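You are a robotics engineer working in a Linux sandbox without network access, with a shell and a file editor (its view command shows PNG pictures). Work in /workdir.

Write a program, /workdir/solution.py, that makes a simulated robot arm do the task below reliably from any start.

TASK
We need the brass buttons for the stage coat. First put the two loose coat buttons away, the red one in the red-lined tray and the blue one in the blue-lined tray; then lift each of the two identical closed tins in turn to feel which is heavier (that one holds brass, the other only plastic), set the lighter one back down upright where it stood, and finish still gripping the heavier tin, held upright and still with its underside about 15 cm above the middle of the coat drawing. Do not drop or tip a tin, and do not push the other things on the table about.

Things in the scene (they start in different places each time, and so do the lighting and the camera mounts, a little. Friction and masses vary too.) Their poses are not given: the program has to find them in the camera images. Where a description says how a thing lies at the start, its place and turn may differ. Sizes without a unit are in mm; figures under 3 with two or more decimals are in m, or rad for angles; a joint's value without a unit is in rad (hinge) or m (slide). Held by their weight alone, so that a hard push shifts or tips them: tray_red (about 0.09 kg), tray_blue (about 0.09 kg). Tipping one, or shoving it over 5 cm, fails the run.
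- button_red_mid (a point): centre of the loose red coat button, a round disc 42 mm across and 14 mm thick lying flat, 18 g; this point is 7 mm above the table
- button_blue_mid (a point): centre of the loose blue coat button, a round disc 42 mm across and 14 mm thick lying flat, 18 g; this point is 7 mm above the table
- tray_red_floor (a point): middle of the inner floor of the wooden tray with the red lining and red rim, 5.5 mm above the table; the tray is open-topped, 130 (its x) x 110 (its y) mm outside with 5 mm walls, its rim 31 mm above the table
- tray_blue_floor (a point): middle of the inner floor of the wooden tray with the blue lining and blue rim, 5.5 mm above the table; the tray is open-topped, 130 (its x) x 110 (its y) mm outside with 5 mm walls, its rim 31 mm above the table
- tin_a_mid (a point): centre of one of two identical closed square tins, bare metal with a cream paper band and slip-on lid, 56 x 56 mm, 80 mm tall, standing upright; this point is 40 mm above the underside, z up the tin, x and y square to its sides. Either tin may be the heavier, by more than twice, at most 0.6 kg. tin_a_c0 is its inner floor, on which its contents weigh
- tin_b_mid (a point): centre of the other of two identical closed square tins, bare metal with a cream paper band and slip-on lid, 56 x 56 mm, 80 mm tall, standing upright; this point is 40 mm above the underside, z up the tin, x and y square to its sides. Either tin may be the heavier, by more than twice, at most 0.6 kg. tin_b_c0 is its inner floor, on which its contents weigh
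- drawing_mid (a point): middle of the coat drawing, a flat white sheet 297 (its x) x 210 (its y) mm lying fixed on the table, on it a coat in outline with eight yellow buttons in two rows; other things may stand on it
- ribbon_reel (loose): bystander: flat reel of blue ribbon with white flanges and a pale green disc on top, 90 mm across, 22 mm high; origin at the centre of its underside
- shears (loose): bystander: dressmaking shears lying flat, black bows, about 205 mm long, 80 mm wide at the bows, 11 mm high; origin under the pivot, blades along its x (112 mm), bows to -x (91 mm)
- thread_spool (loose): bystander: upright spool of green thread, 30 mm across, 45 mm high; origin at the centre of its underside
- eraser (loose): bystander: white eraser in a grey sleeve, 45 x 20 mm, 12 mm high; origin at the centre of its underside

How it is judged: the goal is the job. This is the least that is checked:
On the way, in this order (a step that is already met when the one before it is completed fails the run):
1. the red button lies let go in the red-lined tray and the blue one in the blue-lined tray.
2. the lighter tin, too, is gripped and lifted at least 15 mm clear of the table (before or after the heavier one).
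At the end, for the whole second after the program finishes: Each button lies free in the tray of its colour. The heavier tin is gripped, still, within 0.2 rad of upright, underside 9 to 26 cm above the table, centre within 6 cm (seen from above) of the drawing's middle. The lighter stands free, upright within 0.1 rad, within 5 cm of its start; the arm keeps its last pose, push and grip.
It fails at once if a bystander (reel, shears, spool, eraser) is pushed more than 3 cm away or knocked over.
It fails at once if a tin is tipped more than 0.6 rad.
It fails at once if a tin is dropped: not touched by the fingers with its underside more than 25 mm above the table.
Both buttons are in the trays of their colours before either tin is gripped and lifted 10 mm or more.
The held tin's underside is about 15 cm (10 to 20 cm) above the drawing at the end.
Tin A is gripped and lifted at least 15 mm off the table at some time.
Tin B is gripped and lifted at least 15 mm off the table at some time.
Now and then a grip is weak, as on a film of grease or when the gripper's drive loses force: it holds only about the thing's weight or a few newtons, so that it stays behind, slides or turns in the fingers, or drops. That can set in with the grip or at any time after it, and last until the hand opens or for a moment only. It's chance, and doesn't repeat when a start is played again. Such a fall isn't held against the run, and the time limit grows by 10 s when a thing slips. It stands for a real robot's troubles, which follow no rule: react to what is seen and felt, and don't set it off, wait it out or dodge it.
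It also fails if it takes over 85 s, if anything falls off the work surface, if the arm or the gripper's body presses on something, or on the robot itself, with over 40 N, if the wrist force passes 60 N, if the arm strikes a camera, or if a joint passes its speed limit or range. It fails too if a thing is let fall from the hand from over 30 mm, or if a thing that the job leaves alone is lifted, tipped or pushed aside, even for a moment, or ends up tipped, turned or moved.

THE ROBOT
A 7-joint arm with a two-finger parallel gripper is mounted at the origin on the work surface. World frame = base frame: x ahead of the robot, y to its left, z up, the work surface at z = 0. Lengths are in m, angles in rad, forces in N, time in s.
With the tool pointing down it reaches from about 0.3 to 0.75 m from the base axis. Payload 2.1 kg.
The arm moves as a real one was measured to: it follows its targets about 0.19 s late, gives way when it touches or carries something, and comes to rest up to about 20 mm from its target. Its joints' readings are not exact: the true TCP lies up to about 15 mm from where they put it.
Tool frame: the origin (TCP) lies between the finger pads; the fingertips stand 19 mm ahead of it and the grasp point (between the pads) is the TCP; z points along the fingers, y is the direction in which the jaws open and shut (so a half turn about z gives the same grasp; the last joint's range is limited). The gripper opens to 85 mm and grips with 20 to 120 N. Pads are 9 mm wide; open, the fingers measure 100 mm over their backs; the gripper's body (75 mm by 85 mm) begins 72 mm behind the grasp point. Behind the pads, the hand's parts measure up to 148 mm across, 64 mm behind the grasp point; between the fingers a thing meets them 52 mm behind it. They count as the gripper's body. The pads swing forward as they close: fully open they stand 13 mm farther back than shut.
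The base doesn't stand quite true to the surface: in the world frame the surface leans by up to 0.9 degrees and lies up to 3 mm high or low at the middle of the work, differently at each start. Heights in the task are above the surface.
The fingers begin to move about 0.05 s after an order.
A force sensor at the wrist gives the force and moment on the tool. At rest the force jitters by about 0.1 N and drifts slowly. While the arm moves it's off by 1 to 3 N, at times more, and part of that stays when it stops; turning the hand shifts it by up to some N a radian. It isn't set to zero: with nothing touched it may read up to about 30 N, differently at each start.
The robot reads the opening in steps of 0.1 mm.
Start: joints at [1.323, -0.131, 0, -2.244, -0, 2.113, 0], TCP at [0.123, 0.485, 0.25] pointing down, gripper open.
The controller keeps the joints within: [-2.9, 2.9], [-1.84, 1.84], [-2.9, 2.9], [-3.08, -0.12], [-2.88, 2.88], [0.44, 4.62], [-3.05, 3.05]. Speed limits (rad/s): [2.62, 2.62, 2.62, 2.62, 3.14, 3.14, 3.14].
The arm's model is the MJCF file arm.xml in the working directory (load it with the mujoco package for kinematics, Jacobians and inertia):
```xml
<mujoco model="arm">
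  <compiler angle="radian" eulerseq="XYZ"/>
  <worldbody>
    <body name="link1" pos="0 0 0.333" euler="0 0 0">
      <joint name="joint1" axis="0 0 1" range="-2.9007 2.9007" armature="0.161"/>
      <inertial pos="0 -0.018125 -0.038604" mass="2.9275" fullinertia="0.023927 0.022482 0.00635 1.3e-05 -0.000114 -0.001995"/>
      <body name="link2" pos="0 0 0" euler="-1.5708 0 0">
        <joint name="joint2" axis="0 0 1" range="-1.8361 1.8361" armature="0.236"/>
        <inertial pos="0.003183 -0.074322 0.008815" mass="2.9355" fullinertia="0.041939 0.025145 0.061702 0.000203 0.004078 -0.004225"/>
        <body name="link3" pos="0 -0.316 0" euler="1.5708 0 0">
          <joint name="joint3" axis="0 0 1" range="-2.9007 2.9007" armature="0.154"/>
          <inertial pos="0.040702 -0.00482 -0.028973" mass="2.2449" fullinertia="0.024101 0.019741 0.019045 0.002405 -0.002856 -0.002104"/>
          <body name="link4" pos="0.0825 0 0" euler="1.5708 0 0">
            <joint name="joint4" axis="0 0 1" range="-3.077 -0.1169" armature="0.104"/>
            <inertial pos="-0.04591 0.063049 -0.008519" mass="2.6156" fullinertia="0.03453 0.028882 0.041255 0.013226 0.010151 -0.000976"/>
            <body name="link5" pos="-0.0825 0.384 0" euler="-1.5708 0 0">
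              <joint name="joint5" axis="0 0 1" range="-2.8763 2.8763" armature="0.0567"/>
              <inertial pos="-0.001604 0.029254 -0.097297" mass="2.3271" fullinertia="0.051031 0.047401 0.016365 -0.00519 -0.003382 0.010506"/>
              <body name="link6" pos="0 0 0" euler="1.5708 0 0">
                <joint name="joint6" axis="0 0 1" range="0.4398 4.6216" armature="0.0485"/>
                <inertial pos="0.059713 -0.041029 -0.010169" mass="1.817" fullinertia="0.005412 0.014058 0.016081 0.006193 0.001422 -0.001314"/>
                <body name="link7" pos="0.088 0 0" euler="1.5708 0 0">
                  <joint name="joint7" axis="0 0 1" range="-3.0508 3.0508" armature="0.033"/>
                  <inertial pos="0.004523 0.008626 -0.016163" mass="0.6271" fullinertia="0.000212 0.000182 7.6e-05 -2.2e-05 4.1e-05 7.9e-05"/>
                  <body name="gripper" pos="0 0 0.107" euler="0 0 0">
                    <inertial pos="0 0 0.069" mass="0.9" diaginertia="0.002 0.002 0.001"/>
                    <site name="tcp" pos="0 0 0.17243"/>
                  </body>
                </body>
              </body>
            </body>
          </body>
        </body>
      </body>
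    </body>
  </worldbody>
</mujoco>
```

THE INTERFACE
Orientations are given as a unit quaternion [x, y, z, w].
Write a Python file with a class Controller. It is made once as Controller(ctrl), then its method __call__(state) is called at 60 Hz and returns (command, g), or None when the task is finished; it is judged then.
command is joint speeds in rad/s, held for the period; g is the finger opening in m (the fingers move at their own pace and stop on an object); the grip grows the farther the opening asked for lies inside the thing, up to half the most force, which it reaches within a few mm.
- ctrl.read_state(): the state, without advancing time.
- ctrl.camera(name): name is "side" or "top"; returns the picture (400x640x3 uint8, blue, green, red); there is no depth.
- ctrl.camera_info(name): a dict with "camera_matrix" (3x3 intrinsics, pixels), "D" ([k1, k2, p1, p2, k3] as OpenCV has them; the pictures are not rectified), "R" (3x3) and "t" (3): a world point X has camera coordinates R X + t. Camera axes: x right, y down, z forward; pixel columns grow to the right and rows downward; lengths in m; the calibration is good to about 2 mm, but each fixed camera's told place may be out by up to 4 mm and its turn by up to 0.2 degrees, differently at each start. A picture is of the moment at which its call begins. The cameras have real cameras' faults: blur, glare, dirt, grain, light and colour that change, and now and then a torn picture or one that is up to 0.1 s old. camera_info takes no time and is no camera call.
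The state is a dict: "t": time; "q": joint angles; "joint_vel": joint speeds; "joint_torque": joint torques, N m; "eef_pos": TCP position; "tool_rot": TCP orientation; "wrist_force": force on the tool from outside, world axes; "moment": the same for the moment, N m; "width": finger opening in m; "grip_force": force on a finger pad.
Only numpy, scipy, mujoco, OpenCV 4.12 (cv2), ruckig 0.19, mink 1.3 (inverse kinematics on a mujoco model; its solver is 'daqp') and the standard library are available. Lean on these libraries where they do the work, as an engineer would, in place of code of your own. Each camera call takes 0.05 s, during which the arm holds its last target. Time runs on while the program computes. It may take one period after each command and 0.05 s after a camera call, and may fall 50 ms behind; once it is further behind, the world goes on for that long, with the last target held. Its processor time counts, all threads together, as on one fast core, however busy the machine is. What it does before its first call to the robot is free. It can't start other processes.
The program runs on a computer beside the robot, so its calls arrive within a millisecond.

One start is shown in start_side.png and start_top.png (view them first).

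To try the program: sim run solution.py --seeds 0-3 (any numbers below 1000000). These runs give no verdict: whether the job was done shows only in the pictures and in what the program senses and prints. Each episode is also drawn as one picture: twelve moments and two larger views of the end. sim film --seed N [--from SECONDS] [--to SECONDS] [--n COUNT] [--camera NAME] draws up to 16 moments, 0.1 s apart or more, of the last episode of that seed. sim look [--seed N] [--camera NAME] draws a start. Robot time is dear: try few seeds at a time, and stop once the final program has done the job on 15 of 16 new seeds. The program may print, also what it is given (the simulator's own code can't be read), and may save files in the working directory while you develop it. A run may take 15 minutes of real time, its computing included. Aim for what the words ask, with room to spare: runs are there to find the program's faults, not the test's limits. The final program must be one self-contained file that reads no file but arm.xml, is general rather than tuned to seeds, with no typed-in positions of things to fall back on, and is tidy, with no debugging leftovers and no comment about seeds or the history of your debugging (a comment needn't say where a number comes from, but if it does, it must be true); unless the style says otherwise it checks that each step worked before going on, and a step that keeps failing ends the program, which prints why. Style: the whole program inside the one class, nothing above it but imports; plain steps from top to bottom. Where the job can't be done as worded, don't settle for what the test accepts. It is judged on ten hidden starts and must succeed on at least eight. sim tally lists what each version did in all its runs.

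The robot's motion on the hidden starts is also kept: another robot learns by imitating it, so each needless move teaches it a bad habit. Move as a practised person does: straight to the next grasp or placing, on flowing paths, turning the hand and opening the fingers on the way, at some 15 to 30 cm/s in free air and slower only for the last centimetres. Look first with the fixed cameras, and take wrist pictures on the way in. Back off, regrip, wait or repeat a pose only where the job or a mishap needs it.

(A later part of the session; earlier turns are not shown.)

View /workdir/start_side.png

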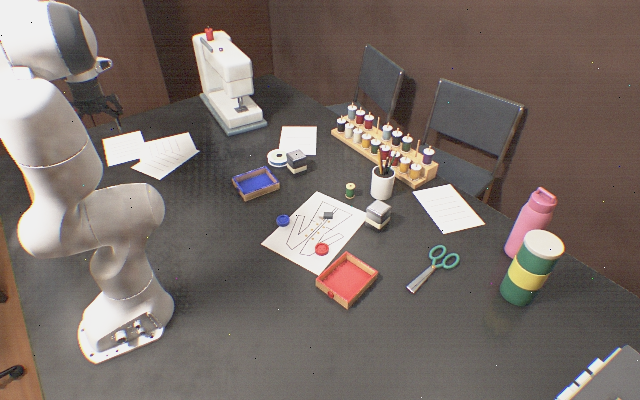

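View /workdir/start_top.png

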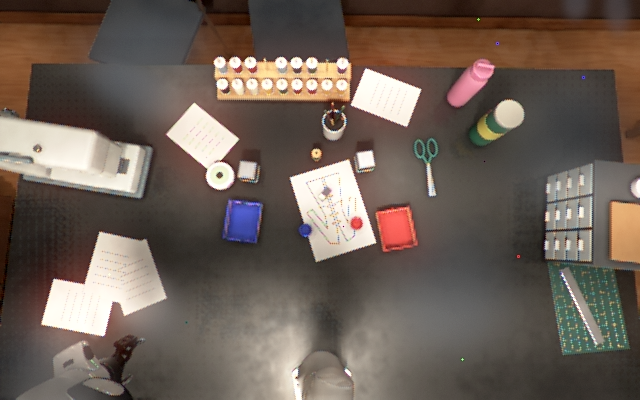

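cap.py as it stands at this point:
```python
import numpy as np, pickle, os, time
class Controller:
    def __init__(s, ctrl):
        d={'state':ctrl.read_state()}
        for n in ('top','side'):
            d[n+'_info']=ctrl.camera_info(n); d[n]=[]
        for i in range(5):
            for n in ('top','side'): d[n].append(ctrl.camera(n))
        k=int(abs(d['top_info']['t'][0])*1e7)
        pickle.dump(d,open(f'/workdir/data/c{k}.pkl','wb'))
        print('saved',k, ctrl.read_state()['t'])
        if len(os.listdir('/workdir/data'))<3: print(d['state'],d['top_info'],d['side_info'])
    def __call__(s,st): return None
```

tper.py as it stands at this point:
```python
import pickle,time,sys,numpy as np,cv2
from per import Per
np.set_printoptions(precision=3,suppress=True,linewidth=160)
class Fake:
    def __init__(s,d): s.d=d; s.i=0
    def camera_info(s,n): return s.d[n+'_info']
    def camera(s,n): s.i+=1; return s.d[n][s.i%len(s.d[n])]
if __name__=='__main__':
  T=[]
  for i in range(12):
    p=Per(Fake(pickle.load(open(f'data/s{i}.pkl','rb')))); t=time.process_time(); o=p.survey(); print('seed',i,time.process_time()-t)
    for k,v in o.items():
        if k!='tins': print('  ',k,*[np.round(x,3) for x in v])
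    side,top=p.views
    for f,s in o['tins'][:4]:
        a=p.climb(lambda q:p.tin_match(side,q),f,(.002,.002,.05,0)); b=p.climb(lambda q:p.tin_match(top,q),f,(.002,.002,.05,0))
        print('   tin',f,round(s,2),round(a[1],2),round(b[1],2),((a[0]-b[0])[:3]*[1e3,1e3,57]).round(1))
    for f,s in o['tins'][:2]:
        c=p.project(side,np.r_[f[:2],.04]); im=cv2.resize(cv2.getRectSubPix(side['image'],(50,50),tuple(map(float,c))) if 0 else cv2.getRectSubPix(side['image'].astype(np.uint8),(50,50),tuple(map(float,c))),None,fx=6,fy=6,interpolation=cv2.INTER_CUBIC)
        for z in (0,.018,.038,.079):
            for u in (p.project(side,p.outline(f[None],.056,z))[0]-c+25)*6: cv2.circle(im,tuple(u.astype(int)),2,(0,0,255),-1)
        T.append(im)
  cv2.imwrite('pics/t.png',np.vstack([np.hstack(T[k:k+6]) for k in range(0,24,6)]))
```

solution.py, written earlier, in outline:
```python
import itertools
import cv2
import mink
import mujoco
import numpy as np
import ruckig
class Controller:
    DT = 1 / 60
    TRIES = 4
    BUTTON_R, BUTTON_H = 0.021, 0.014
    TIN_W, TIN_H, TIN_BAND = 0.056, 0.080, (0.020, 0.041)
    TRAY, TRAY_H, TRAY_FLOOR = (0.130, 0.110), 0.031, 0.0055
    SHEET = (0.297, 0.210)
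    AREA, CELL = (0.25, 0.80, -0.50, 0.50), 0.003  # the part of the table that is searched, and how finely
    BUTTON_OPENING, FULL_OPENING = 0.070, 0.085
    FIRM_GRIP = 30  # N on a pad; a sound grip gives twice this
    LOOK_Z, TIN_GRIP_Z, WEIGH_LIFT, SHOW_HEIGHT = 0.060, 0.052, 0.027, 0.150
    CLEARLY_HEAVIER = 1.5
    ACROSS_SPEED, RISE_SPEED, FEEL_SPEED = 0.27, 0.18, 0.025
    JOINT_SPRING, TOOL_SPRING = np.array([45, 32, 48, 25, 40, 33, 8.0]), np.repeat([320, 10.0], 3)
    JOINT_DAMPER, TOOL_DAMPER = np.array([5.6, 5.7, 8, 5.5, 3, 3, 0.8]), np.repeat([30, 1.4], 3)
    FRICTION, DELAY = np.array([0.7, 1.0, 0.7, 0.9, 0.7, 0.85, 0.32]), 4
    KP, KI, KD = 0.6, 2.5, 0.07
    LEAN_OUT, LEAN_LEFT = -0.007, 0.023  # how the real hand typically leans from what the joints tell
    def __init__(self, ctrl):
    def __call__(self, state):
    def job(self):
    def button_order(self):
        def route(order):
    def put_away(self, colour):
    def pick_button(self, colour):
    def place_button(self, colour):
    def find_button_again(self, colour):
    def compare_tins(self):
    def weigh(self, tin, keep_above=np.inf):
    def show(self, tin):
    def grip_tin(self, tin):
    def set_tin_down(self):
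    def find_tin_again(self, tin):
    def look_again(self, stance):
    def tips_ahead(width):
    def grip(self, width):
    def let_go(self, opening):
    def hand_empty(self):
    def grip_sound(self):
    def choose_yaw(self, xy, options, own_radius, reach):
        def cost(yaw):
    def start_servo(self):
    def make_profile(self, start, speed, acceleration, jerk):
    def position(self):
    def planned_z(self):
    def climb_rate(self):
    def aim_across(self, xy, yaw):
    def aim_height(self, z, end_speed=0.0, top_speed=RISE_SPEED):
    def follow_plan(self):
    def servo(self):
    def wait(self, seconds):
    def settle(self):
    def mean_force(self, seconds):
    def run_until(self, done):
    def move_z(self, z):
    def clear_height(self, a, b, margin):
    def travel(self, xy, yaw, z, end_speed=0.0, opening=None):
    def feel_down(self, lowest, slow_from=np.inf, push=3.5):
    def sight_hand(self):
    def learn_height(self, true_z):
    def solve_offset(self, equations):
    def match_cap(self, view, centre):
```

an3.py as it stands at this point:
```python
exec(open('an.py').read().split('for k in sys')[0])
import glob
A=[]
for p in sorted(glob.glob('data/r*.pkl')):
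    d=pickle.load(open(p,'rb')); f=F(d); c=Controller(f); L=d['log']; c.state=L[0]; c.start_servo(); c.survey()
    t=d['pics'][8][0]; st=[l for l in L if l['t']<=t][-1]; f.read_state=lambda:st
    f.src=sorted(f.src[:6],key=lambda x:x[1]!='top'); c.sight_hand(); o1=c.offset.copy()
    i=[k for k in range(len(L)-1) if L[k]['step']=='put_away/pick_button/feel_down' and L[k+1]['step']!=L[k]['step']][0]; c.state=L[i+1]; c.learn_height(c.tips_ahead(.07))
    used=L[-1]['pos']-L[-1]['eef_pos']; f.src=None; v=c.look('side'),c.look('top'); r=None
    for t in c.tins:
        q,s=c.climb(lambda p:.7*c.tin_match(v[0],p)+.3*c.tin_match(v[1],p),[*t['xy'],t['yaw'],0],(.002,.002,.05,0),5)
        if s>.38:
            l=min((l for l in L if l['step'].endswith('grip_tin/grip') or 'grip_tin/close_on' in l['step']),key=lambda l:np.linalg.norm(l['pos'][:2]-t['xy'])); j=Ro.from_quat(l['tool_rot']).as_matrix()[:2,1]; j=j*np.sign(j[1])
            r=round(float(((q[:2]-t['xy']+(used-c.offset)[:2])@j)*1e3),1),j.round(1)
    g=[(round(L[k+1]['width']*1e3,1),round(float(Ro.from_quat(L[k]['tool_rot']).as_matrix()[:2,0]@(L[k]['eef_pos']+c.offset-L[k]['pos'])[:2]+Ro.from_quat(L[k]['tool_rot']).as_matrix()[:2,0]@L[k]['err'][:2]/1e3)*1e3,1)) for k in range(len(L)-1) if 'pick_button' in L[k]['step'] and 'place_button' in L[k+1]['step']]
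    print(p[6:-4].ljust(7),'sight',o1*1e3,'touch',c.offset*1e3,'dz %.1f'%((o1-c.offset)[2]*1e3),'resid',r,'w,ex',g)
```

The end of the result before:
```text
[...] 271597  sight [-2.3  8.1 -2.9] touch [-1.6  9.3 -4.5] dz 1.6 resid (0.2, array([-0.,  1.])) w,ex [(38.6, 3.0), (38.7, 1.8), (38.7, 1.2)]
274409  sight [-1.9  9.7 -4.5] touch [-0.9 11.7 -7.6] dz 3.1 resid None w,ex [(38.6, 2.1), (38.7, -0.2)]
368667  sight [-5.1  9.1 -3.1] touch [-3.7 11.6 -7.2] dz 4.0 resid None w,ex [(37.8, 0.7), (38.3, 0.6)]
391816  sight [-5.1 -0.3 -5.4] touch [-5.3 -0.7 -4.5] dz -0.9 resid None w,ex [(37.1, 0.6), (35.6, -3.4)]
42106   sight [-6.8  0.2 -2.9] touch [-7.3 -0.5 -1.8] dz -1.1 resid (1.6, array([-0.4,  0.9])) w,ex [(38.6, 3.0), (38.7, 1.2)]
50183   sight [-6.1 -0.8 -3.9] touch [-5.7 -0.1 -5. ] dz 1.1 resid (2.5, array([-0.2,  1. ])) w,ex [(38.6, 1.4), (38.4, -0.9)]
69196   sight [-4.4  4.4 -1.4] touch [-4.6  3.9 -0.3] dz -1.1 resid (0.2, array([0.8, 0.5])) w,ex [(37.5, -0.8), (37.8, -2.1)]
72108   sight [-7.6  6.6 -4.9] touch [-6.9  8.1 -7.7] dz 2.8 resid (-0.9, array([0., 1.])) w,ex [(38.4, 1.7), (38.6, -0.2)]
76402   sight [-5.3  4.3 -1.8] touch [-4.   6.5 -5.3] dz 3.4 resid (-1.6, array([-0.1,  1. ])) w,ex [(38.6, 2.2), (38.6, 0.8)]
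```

```bash
cd /workdir; cat > inj.txt <<'E'

Logged = Controller
class Controller(Logged):
    def __call__(s,st):
        if not hasattr(s,'todo'): s.todo=list(SCEN); s.until=0; s.fake=0
        if st['t']<s.fake: st=dict(st,grip_force=5.0)
        r=Logged.__call__(s,st)
        if r is None: return r
        step=s.log[-1]['step']; p=s.position(); v=np.linalg.norm(s.across['plan'].current_velocity[:2])
        if s.todo and s.held:
            k=s.todo[0]; hit=False
            if k=='mid': hit='place_button' in step and v>.26
            if k=='tray': hit='place_button' in step and s.climb_rate()<-.05 and s.across['left']<.1 and p[2]<.06
            if k=='weigh': hit='weigh' in step and p[2]>.072
            if k=='feelweak': hit='show' in step and v>.2
            if k=='rise': hit='show' in step and p[2]>.095
            if k=='high': hit='show' in step and v>.15
            if hit:
                s.todo.pop(0); s.say('INJECT',k,p*1e3); s.w=s.held+.003
                if k=='feelweak': s.fake=st['t']+.2
                else: s.until=st['t']+.45
        return (r[0],max(r[1],s.w)) if st['t']<s.until else r
E
cat > gi.sh <<'E'
(cat solution.py tail.txt; echo "SCEN='$2'.split()"; cat inj.txt) > dev$1.py; sim run dev$1.py --seeds $1 | grep -v "touch off\|peaks xx"
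E
sh gi.sh 14 "mid tray weigh feelweak"; sh gi.sh 15 "mid rise"; sh gi.sh 16 "tray high"
```

```text
seed 14: ran (48.03 s, 0.67 s of it while the program computed)
  peaks (forces smoothed over 0.04 s; joint_speed as a share of its limit): {'wrist_N': 13.89, 'joint_speed': 0.39}
  printed:
    0.00 survey 0.9 tins [(array([619.7, 172.8]), -4, 0.77), (array([ 611.5, -188. ]), 16, 0.74)] key 284556
    3.57 hand [-7.6  3.4 -4. ] (array([-2.8,  1.6]), np.float32(0.4)) ('cap', array([-7.2,  3.5,  0. ]), 0.87)
    5.12 feel True 0.60s z 9.8 w 70.0 gf 10
    5.80 close True w 37.7 gf 60 yaw 0.52 err [-1.  -1.4  4.2] [ 2.  -0.2 -0.3] dF [  6.1   1.9 -10.7]
    6.60 INJECT mid [422.6  36.1  81.2]
    6.68 WEAK [424.   14.7  80.5]
    The red button is not in the fingers; looking for it.
    10.33 feel True 0.52s z 11.4 w 70.0 gf 14
    11.00 close True w 38.6 gf 60 yaw 0.00 err [-0.4 -0.6  3.8] [ 2.2 -0.1 -0.4] dF [ 6.   0.6 -9.5]
    13.08 INJECT tray [ 457.8 -311.2   58.2]
    13.17 WEAK [ 457.4 -310.8   48.1]
    The red button is not in the fingers; looking for it.
    17.88 feel True 0.45s z 12.8 w 70.0 gf 12
    18.54 close True w 38.6 gf 60 yaw -0.17 err [-0.6 -0.5  3.7] [ 2.3 -0.8 -0.4] dF [ 3.   0.7 -5.9]
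    22.18 feel True 0.82s z 21.7 w 38.6 gf 61
    24.99 close True w 54.7 gf 66 yaw -0.07 err [-0.7  0.4  0.2] [0.5 0.4 1.4] dF [ 0.  -0.   0.2]
    25.54 INJECT weigh [619.6 172.9  72.1]
    25.61 WEAK [619.9 172.9  75.3]
    26.34 feel True 0.18s z 83.7 w 52.7 gf 68
    The tin slipped; gripping it afresh.
    28.02 close True w 54.8 gf 66 yaw -0.07 err [-0.6 -0.6 -0.9] [-0.2 -0.2 -0. ] dF [-0.2 -0.2  4. ]
    29.91 feel True 0.93s z 52.1 w 54.8 gf 65
    33.54 close True w 54.8 gf 65 yaw 0.28 err [-0.1  0.7  0.2] [ 0.9 -0.2  2.1] dF [-0.8  0.2 -1.8]
    35.42 feel True 0.92s z 53.2 w 54.8 gf 65
    39.06 close True w 54.8 gf 66 yaw -0.07 err [-0.1 -0.9  0.2] [0.1 0.3 0.9] dF [-0.6 -1.6 -1. ]
    39.98 INJECT feelweak [617.3 160.4 164.5]
    39.99 WEAK [616.7 157.8 167.6]
    The grip is failing; taking the tin back to grip it afresh.
    43.19 feel True 1.25s z 53.0 w 54.8 gf 65
    44.36 close True w 54.5 gf 68 yaw -0.07 err [1.8 0.4 4. ] [0.6 0.7 3.6] dF [-0.5 -0.1  2.8]
    Done: holding the tin of 5.9 N; the other weighs 2.2 N.
    46.52 end [550.2 -31.  201. ] sheet [553.7 -32.5] F 5.7
seed 14 drawn, picture: /workdir/pics/film_34_14.png
1 run
seed 15: ran (37.93 s, 0.62 s of it while the program computed)
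  peaks (forces smoothed over 0.04 s; joint_speed as a share of its limit): {'wrist_N': 13.2, 'joint_speed': 0.43}
  printed:
    0.00 survey 0.89 tins [(array([570. , 159.7]), -1, 0.71), (array([ 666.9, -135.2]), 23, 0.69)] key 25410
    3.54 hand [-8.8  1.8 -1.9] (array([-2.8,  1.4]), np.float32(0.41)) ('cap', array([-9. ,  1.8,  0. ]), 0.91)
    5.04 feel True 0.53s z 11.6 w 70.0 gf 6
    5.72 close True w 38.1 gf 60 yaw 0.52 err [-0.6 -0.4  4.3] [ 1.9  0.  -0.5] dF [ 6.1  1.7 -9.7]
    6.53 INJECT mid [465.3  66.7  80.9]
    6.61 WEAK [465.7  45.2  79.7]
    The blue button is not in the fingers; looking for it.
    10.36 feel True 0.58s z 10.0 w 70.0 gf 7
    11.03 close True w 38.4 gf 60 yaw 0.17 err [ 0.1 -0.5  3.8] [ 2.4  0.2 -0.4] dF [ 3.1  0.9 -6.3]
    14.41 feel True 0.83s z 21.4 w 38.4 gf 61
    16.93 feel True 0.60s z 9.4 w 70.0 gf 8
    17.59 close True w 38.6 gf 60 yaw -0.17 err [-0.3 -0.2  3.7] [ 2.5 -0.7 -0.4] dF [ 3.1 -0.5 -5.7]
    21.16 feel True 0.48s z 29.8 w 38.6 gf 61
    23.86 close True w 54.8 gf 64 yaw -0.01 err [-0.9  0.2  0.1] [0.5 0.3 1.7] dF [-1.  -0.4 -2.2]
    25.76 feel True 0.93s z 52.9 w 54.8 gf 64
    29.18 close True w 54.9 gf 65 yaw 0.41 err [-0.3  0.5  0.2] [ 0.3 -0.2  1. ] dF [-1.7  0.1  5.3]
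    30.51 INJECT rise [ 667.  -135.3   97.3]
    30.57 WEAK [ 667.2 -135.4  110. ]
    The grip is failing; taking the tin back to grip it afresh.
    The tin is not in the fingers; looking for it.
    34.51 close True w 54.9 gf 66 yaw 0.45 err [-0.4  0.3 -0.1] [ 0.3 -0.   0.8] dF [-3.   1.5 10.8]
    Done: holding the tin of 4.8 N; the other weighs 1.9 N.
    36.46 end [512.1 -67.8 200.2] sheet [517. -68.] F 4.9
seed 15 drawn, picture: /workdir/pics/film_35_15.png
1 run
seed 16: ran (37.79 s, 0.74 s of it while the program computed)
  peaks (forces smoothed over 0.04 s; joint_speed as a share of its limit): {'wrist_N': 11.75, 'joint_speed': 0.48}
  printed:
    0.00 survey 0.88 tins [(array([ 655.2, -173.2]), 14, 0.74), (array([705.2, 105.5]), 56, 0.72)] key 125547
    3.83 hand [-1.7  7.2 -5.1] (array([-1.8,  0.4]), np.float32(0.49)) ('cap', array([-1.8,  8.3,  0. ]), 0.93)
    5.24 feel True 0.47s z 13.4 w 70.0 gf 4
    5.92 close True w 37.7 gf 60 yaw 0.35 err [-0.5 -0.2  4.6] [ 2.   0.3 -0.7] dF [ 3.3 -0.  -5.9]
    8.29 INJECT tray [ 457.1 -336.    59.9]
    8.38 WEAK [ 456.5 -335.6   49.5]
    The red button is not in the fingers; looking for it.
    13.57 feel True 0.50s z 12.0 w 70.0 gf 6
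    14.24 close True w 38.3 gf 60 yaw 0.00 err [-0.7 -0.4  3.8] [ 2.  -0.4 -0.4] dF [ 3.1  0.6 -5.8]
    17.56 feel True 0.77s z 22.9 w 37.5 gf 64
    20.66 close True w 54.5 gf 67 yaw -0.59 err [-0.1  0.5  0.3] [1.1 0.4 1.8] dF [-1.  -0.1 -0. ]
    22.49 feel True 0.87s z 54.0 w 54.5 gf 67
    25.82 close True w 54.7 gf 65 yaw 0.25 err [-0.2  0.5  0.1] [ 0.7 -0.2  1.9] dF [-0.6  0.3 -2.1]
    27.71 feel True 0.92s z 53.0 w 54.7 gf 65
    31.04 close True w 54.7 gf 67 yaw -0.59 err [-0.1 -0.2  0.3] [0.2 0.2 0.9] dF [-1.  -0.2 -2.3]
    31.89 INJECT high [701.8 106.2 152.4]
    31.96 WEAK [695.4 106.3 165. ]
    The grip is failing; taking the tin back to grip it afresh.
    The tin is not in the fingers; looking for it.
    Stopped at 35.9 s: cannot see the tin standing upright
    35.90 end [123.5 485.  249.2] sheet [511.   96.5] F 0.3
seed 16 drawn, picture: /workdir/pics/film_36_16.png
1 run
```

View /workdir/pics/film_36_16.png

View /workdir/pics/film_34_14.png

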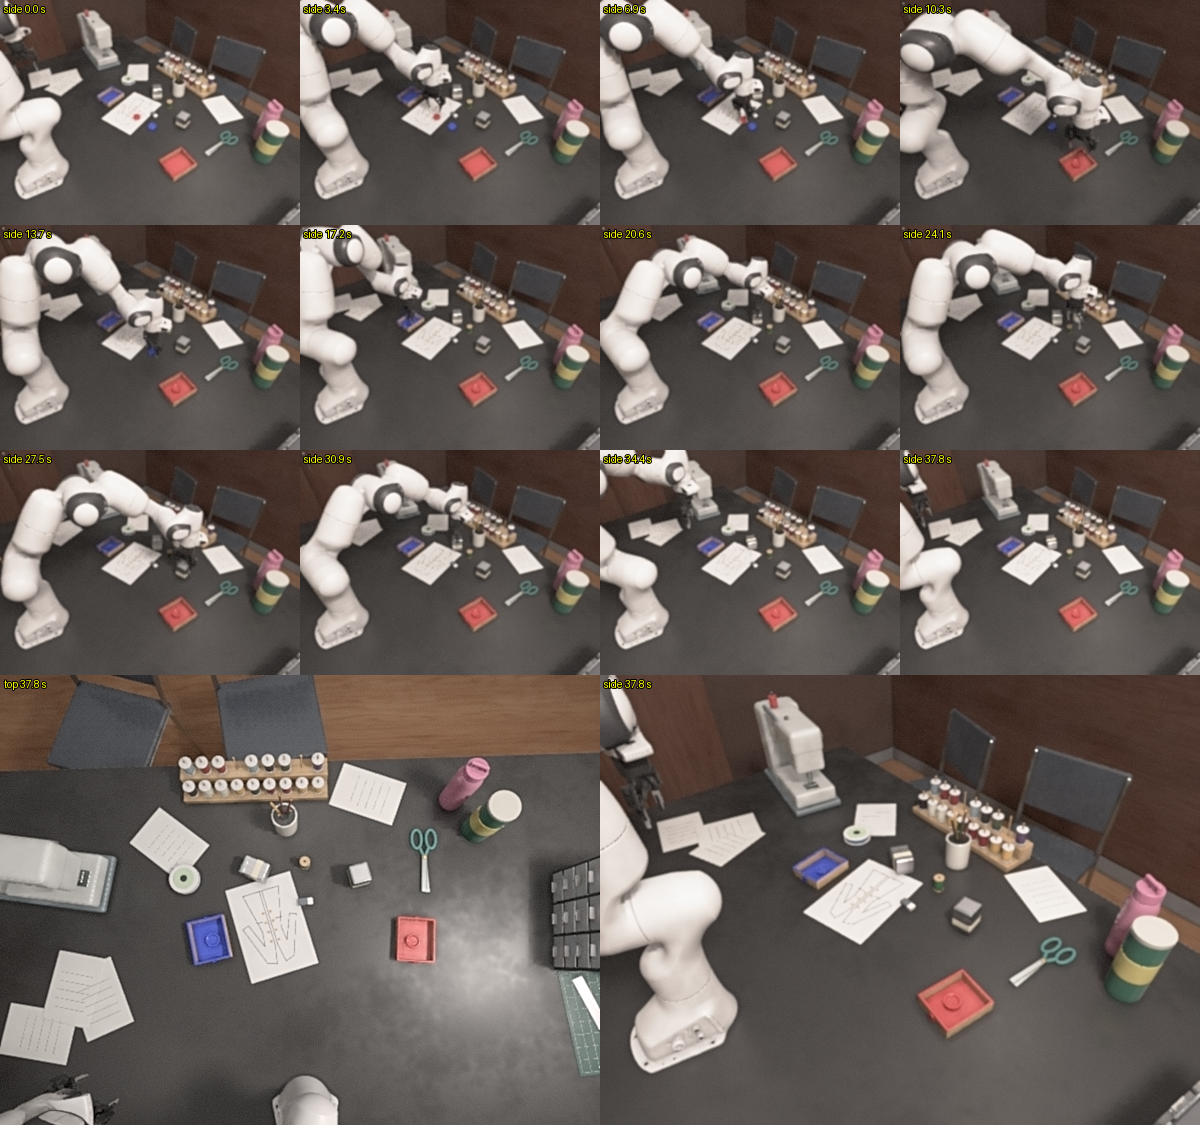

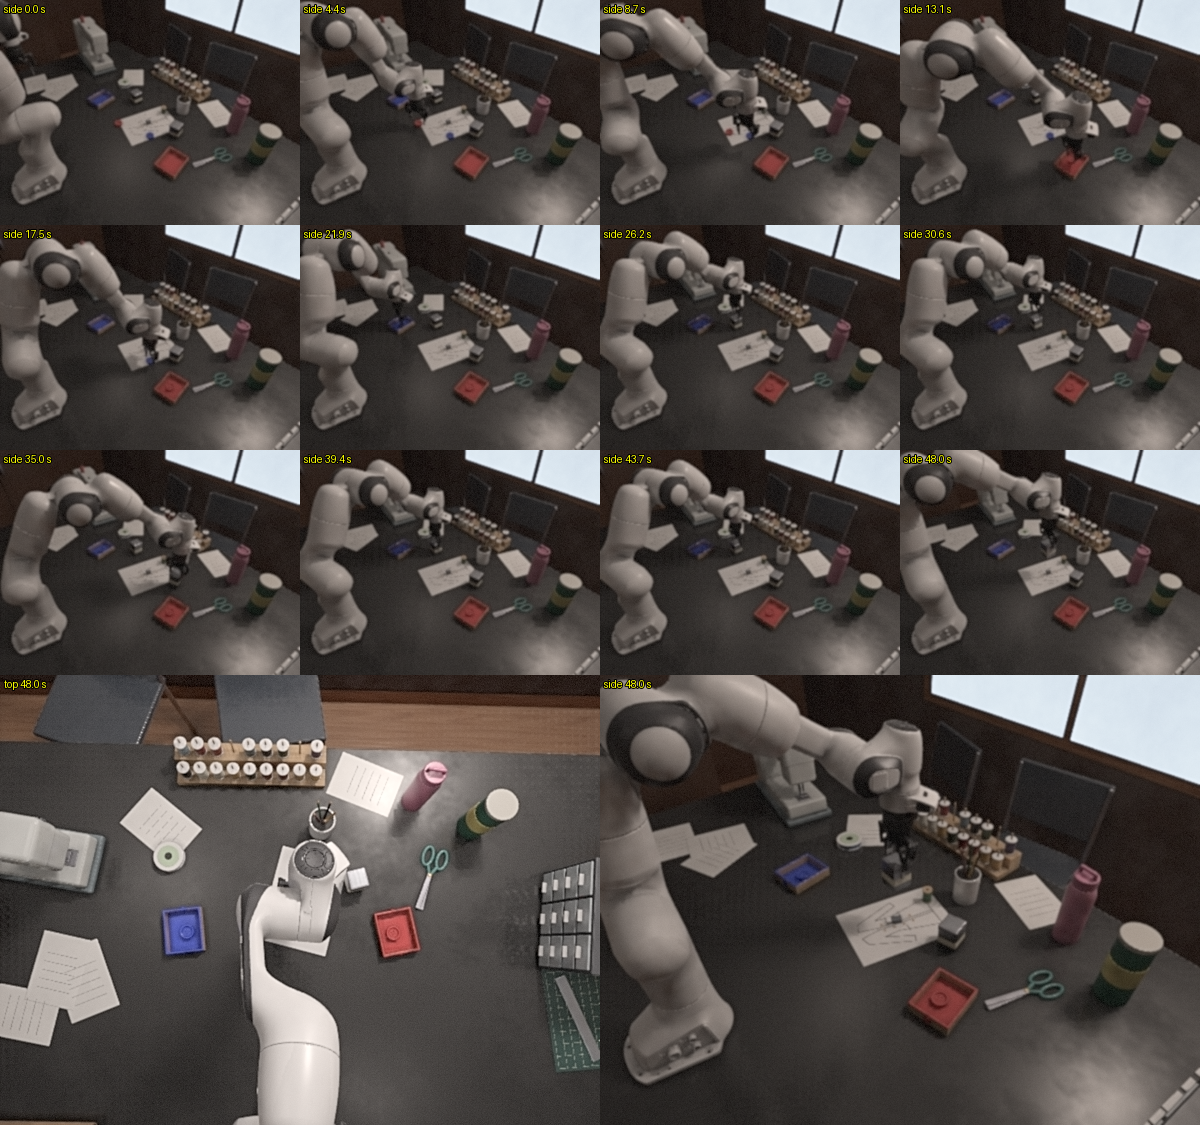

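```bash
cd /workdir; python - <<'E'
import pickle,glob,numpy as np,itertools
mx=[];sp=[]
for p in glob.glob('data/r*.pkl'):
    L=pickle.load(open(p,'rb'))['log']; F=np.array([l['wrist_force'][2] for l in L]); i=0
    for s,g in itertools.groupby(L,key=lambda l:l['step']):
        n=len(list(g))
        if s.endswith('feel_down') and n>10 and 'show' not in s:
            lv=np.median(F[i-30:i]); f=(F[i:i+n+2]+F[i-1:i+n+1])/2-lv; mx.append(f[:n-5].max()); sp.append(f[n-2:].max())
        i+=n
print(len(mx),np.sort(mx)[-8:].round(1),np.sort(sp)[:8].round(1))
E
sed -i "s/range(5)/range(4)/; s/if len(os.*//" cap.py; sim run cap.py --seeds 100-123 | tail -1
cat > tp2.py <<'E'
import pickle,glob,numpy as np,cv2
from solution import Controller
from tper import Fake
T=[]
for p in sorted(glob.glob('data/c*.pkl')):
    d=pickle.load(open(p,'rb')); c=Controller(Fake(d)); c.state=d['state']; c.start_servo(); log=[]; cl=c.climb
    def C(s,st,steps,*a): r=cl(s,st,steps,*a); log.append((len(st),r)); return r
    c.climb=C
    try: c.survey()
    except RuntimeError as e: print(p,e); continue
    f=[r[1] for n,r in log if n==4 and all(np.linalg.norm(r[0][:2]-t['xy'])>.056 for t in c.tins)]
    print(p,'sheet %.2f shift'%log[0][1][1],(log[1][1][0][:2]*1e3).round(),'tins',[round(float(t['quality']),2) for t in c.tins],'next %.2f'%max(f,default=0))
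    v=c.first_side_view; im=cv2.remap(d['side'][0],*c.cameras['side']['maps'],1); im=cv2.resize(im,None,fx=2,fy=2,interpolation=cv2.INTER_CUBIC)
    dr=lambda X:cv2.polylines(im,[((c.project(v,X)[0]*2+.5)*16).astype(np.int32)],1,(0,255,0),1,cv2.LINE_AA,4)
    dr(c.rectangle(c.sheet[None],c.SHEET,0))
    for t in c.trays.values(): dr(c.rectangle(t[None],c.TRAY,.031))
    for b in c.buttons.values(): dr(c.circle(np.r_[b,.014][None],.021))
    for t in c.tins: dr(c.rectangle(np.r_[t['xy'],t['yaw']][None],.056,.08))
    T.append(im[260:680,400:900])
for k in range(2): cv2.imwrite(f'pics/o{k}.png',np.vstack([np.hstack(T[j:j+4]) for j in range(12*k,12*k+12,4)]))
E
python tp2.py
```

View /workdir/pics/o0.png

View /workdir/pics/o1.png

```text
92 [1.  1.  1.  1.1 1.2 1.4 1.9 2.2] [4.5 5.2 5.3 5.4 5.4 5.6 5.9 6.1]
24 run
data/c112358.pkl sheet 0.68 shift [-0. -0.] tins [0.69, 0.64] next 0.25
data/c117994.pkl sheet 0.75 shift [-6. -9.] tins [0.67, 0.54] next 0.30
data/c118287.pkl sheet 0.71 shift [-6.  2.] tins [0.72, 0.66] next 0.25
data/c131263.pkl sheet 0.73 shift [6. 0.] tins [0.69, 0.65] next 0.26
data/c133144.pkl sheet 0.74 shift [ 4. -2.] tins [0.7, 0.67] next 0.24
data/c137050.pkl sheet 0.75 shift [-2.  4.] tins [0.57, 0.56] next 0.25
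data/c137459.pkl sheet 0.76 shift [-2.  0.] tins [0.71, 0.49] next 0.22
data/c149497.pkl sheet 0.84 shift [0. 8.] tins [0.75, 0.69] next 0.29
data/c167642.pkl sheet 0.66 shift [-5. -8.] tins [0.7, 0.66] next 0.22
data/c168386.pkl sheet 0.72 shift [-5. -6.] tins [0.78, 0.71] next 0.27
data/c176086.pkl sheet 0.75 shift [ 2. -2.] tins [0.67, 0.57] next 0.23
data/c224028.pkl sheet 0.76 shift [2. 0.] tins [0.58, 0.5] next 0.26
data/c22902.pkl sheet 0.77 shift [1. 4.] tins [0.69, 0.45] next 0.23
data/c255582.pkl sheet 0.79 shift [ 4. -6.] tins [0.79, 0.52] next 0.32
data/c26742.pkl sheet 0.68 shift [5. 6.] tins [0.68, 0.62] next 0.23
data/c291715.pkl sheet 0.64 shift [-7.  2.] tins [0.72, 0.57] next 0.33
data/c38111.pkl sheet 0.85 shift [5. 1.] tins [0.58, 0.46] next 0.38
data/c403212.pkl sheet 0.84 shift [ -3. -12.] tins [0.74, 0.65] next 0.27
data/c56918.pkl sheet 0.66 shift [-7. -3.] tins [0.64, 0.62] next 0.35
data/c5964.pkl sheet 0.82 shift [2. 4.] tins [0.76, 0.65] next 0.27
data/c76702.pkl sheet 0.73 shift [-4.  2.] tins [0.72, 0.72] next 0.33
data/c90145.pkl sheet 0.63 shift [-12.   0.] tins [0.69, 0.67] next 0.23
data/c92236.pkl sheet 0.76 shift [ 4. 10.] tins [0.71, 0.66] next 0.35
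data/c99451.pkl sheet 0.72 shift [ -7. -10.] tins [0.72, 0.66] next 0.34
```

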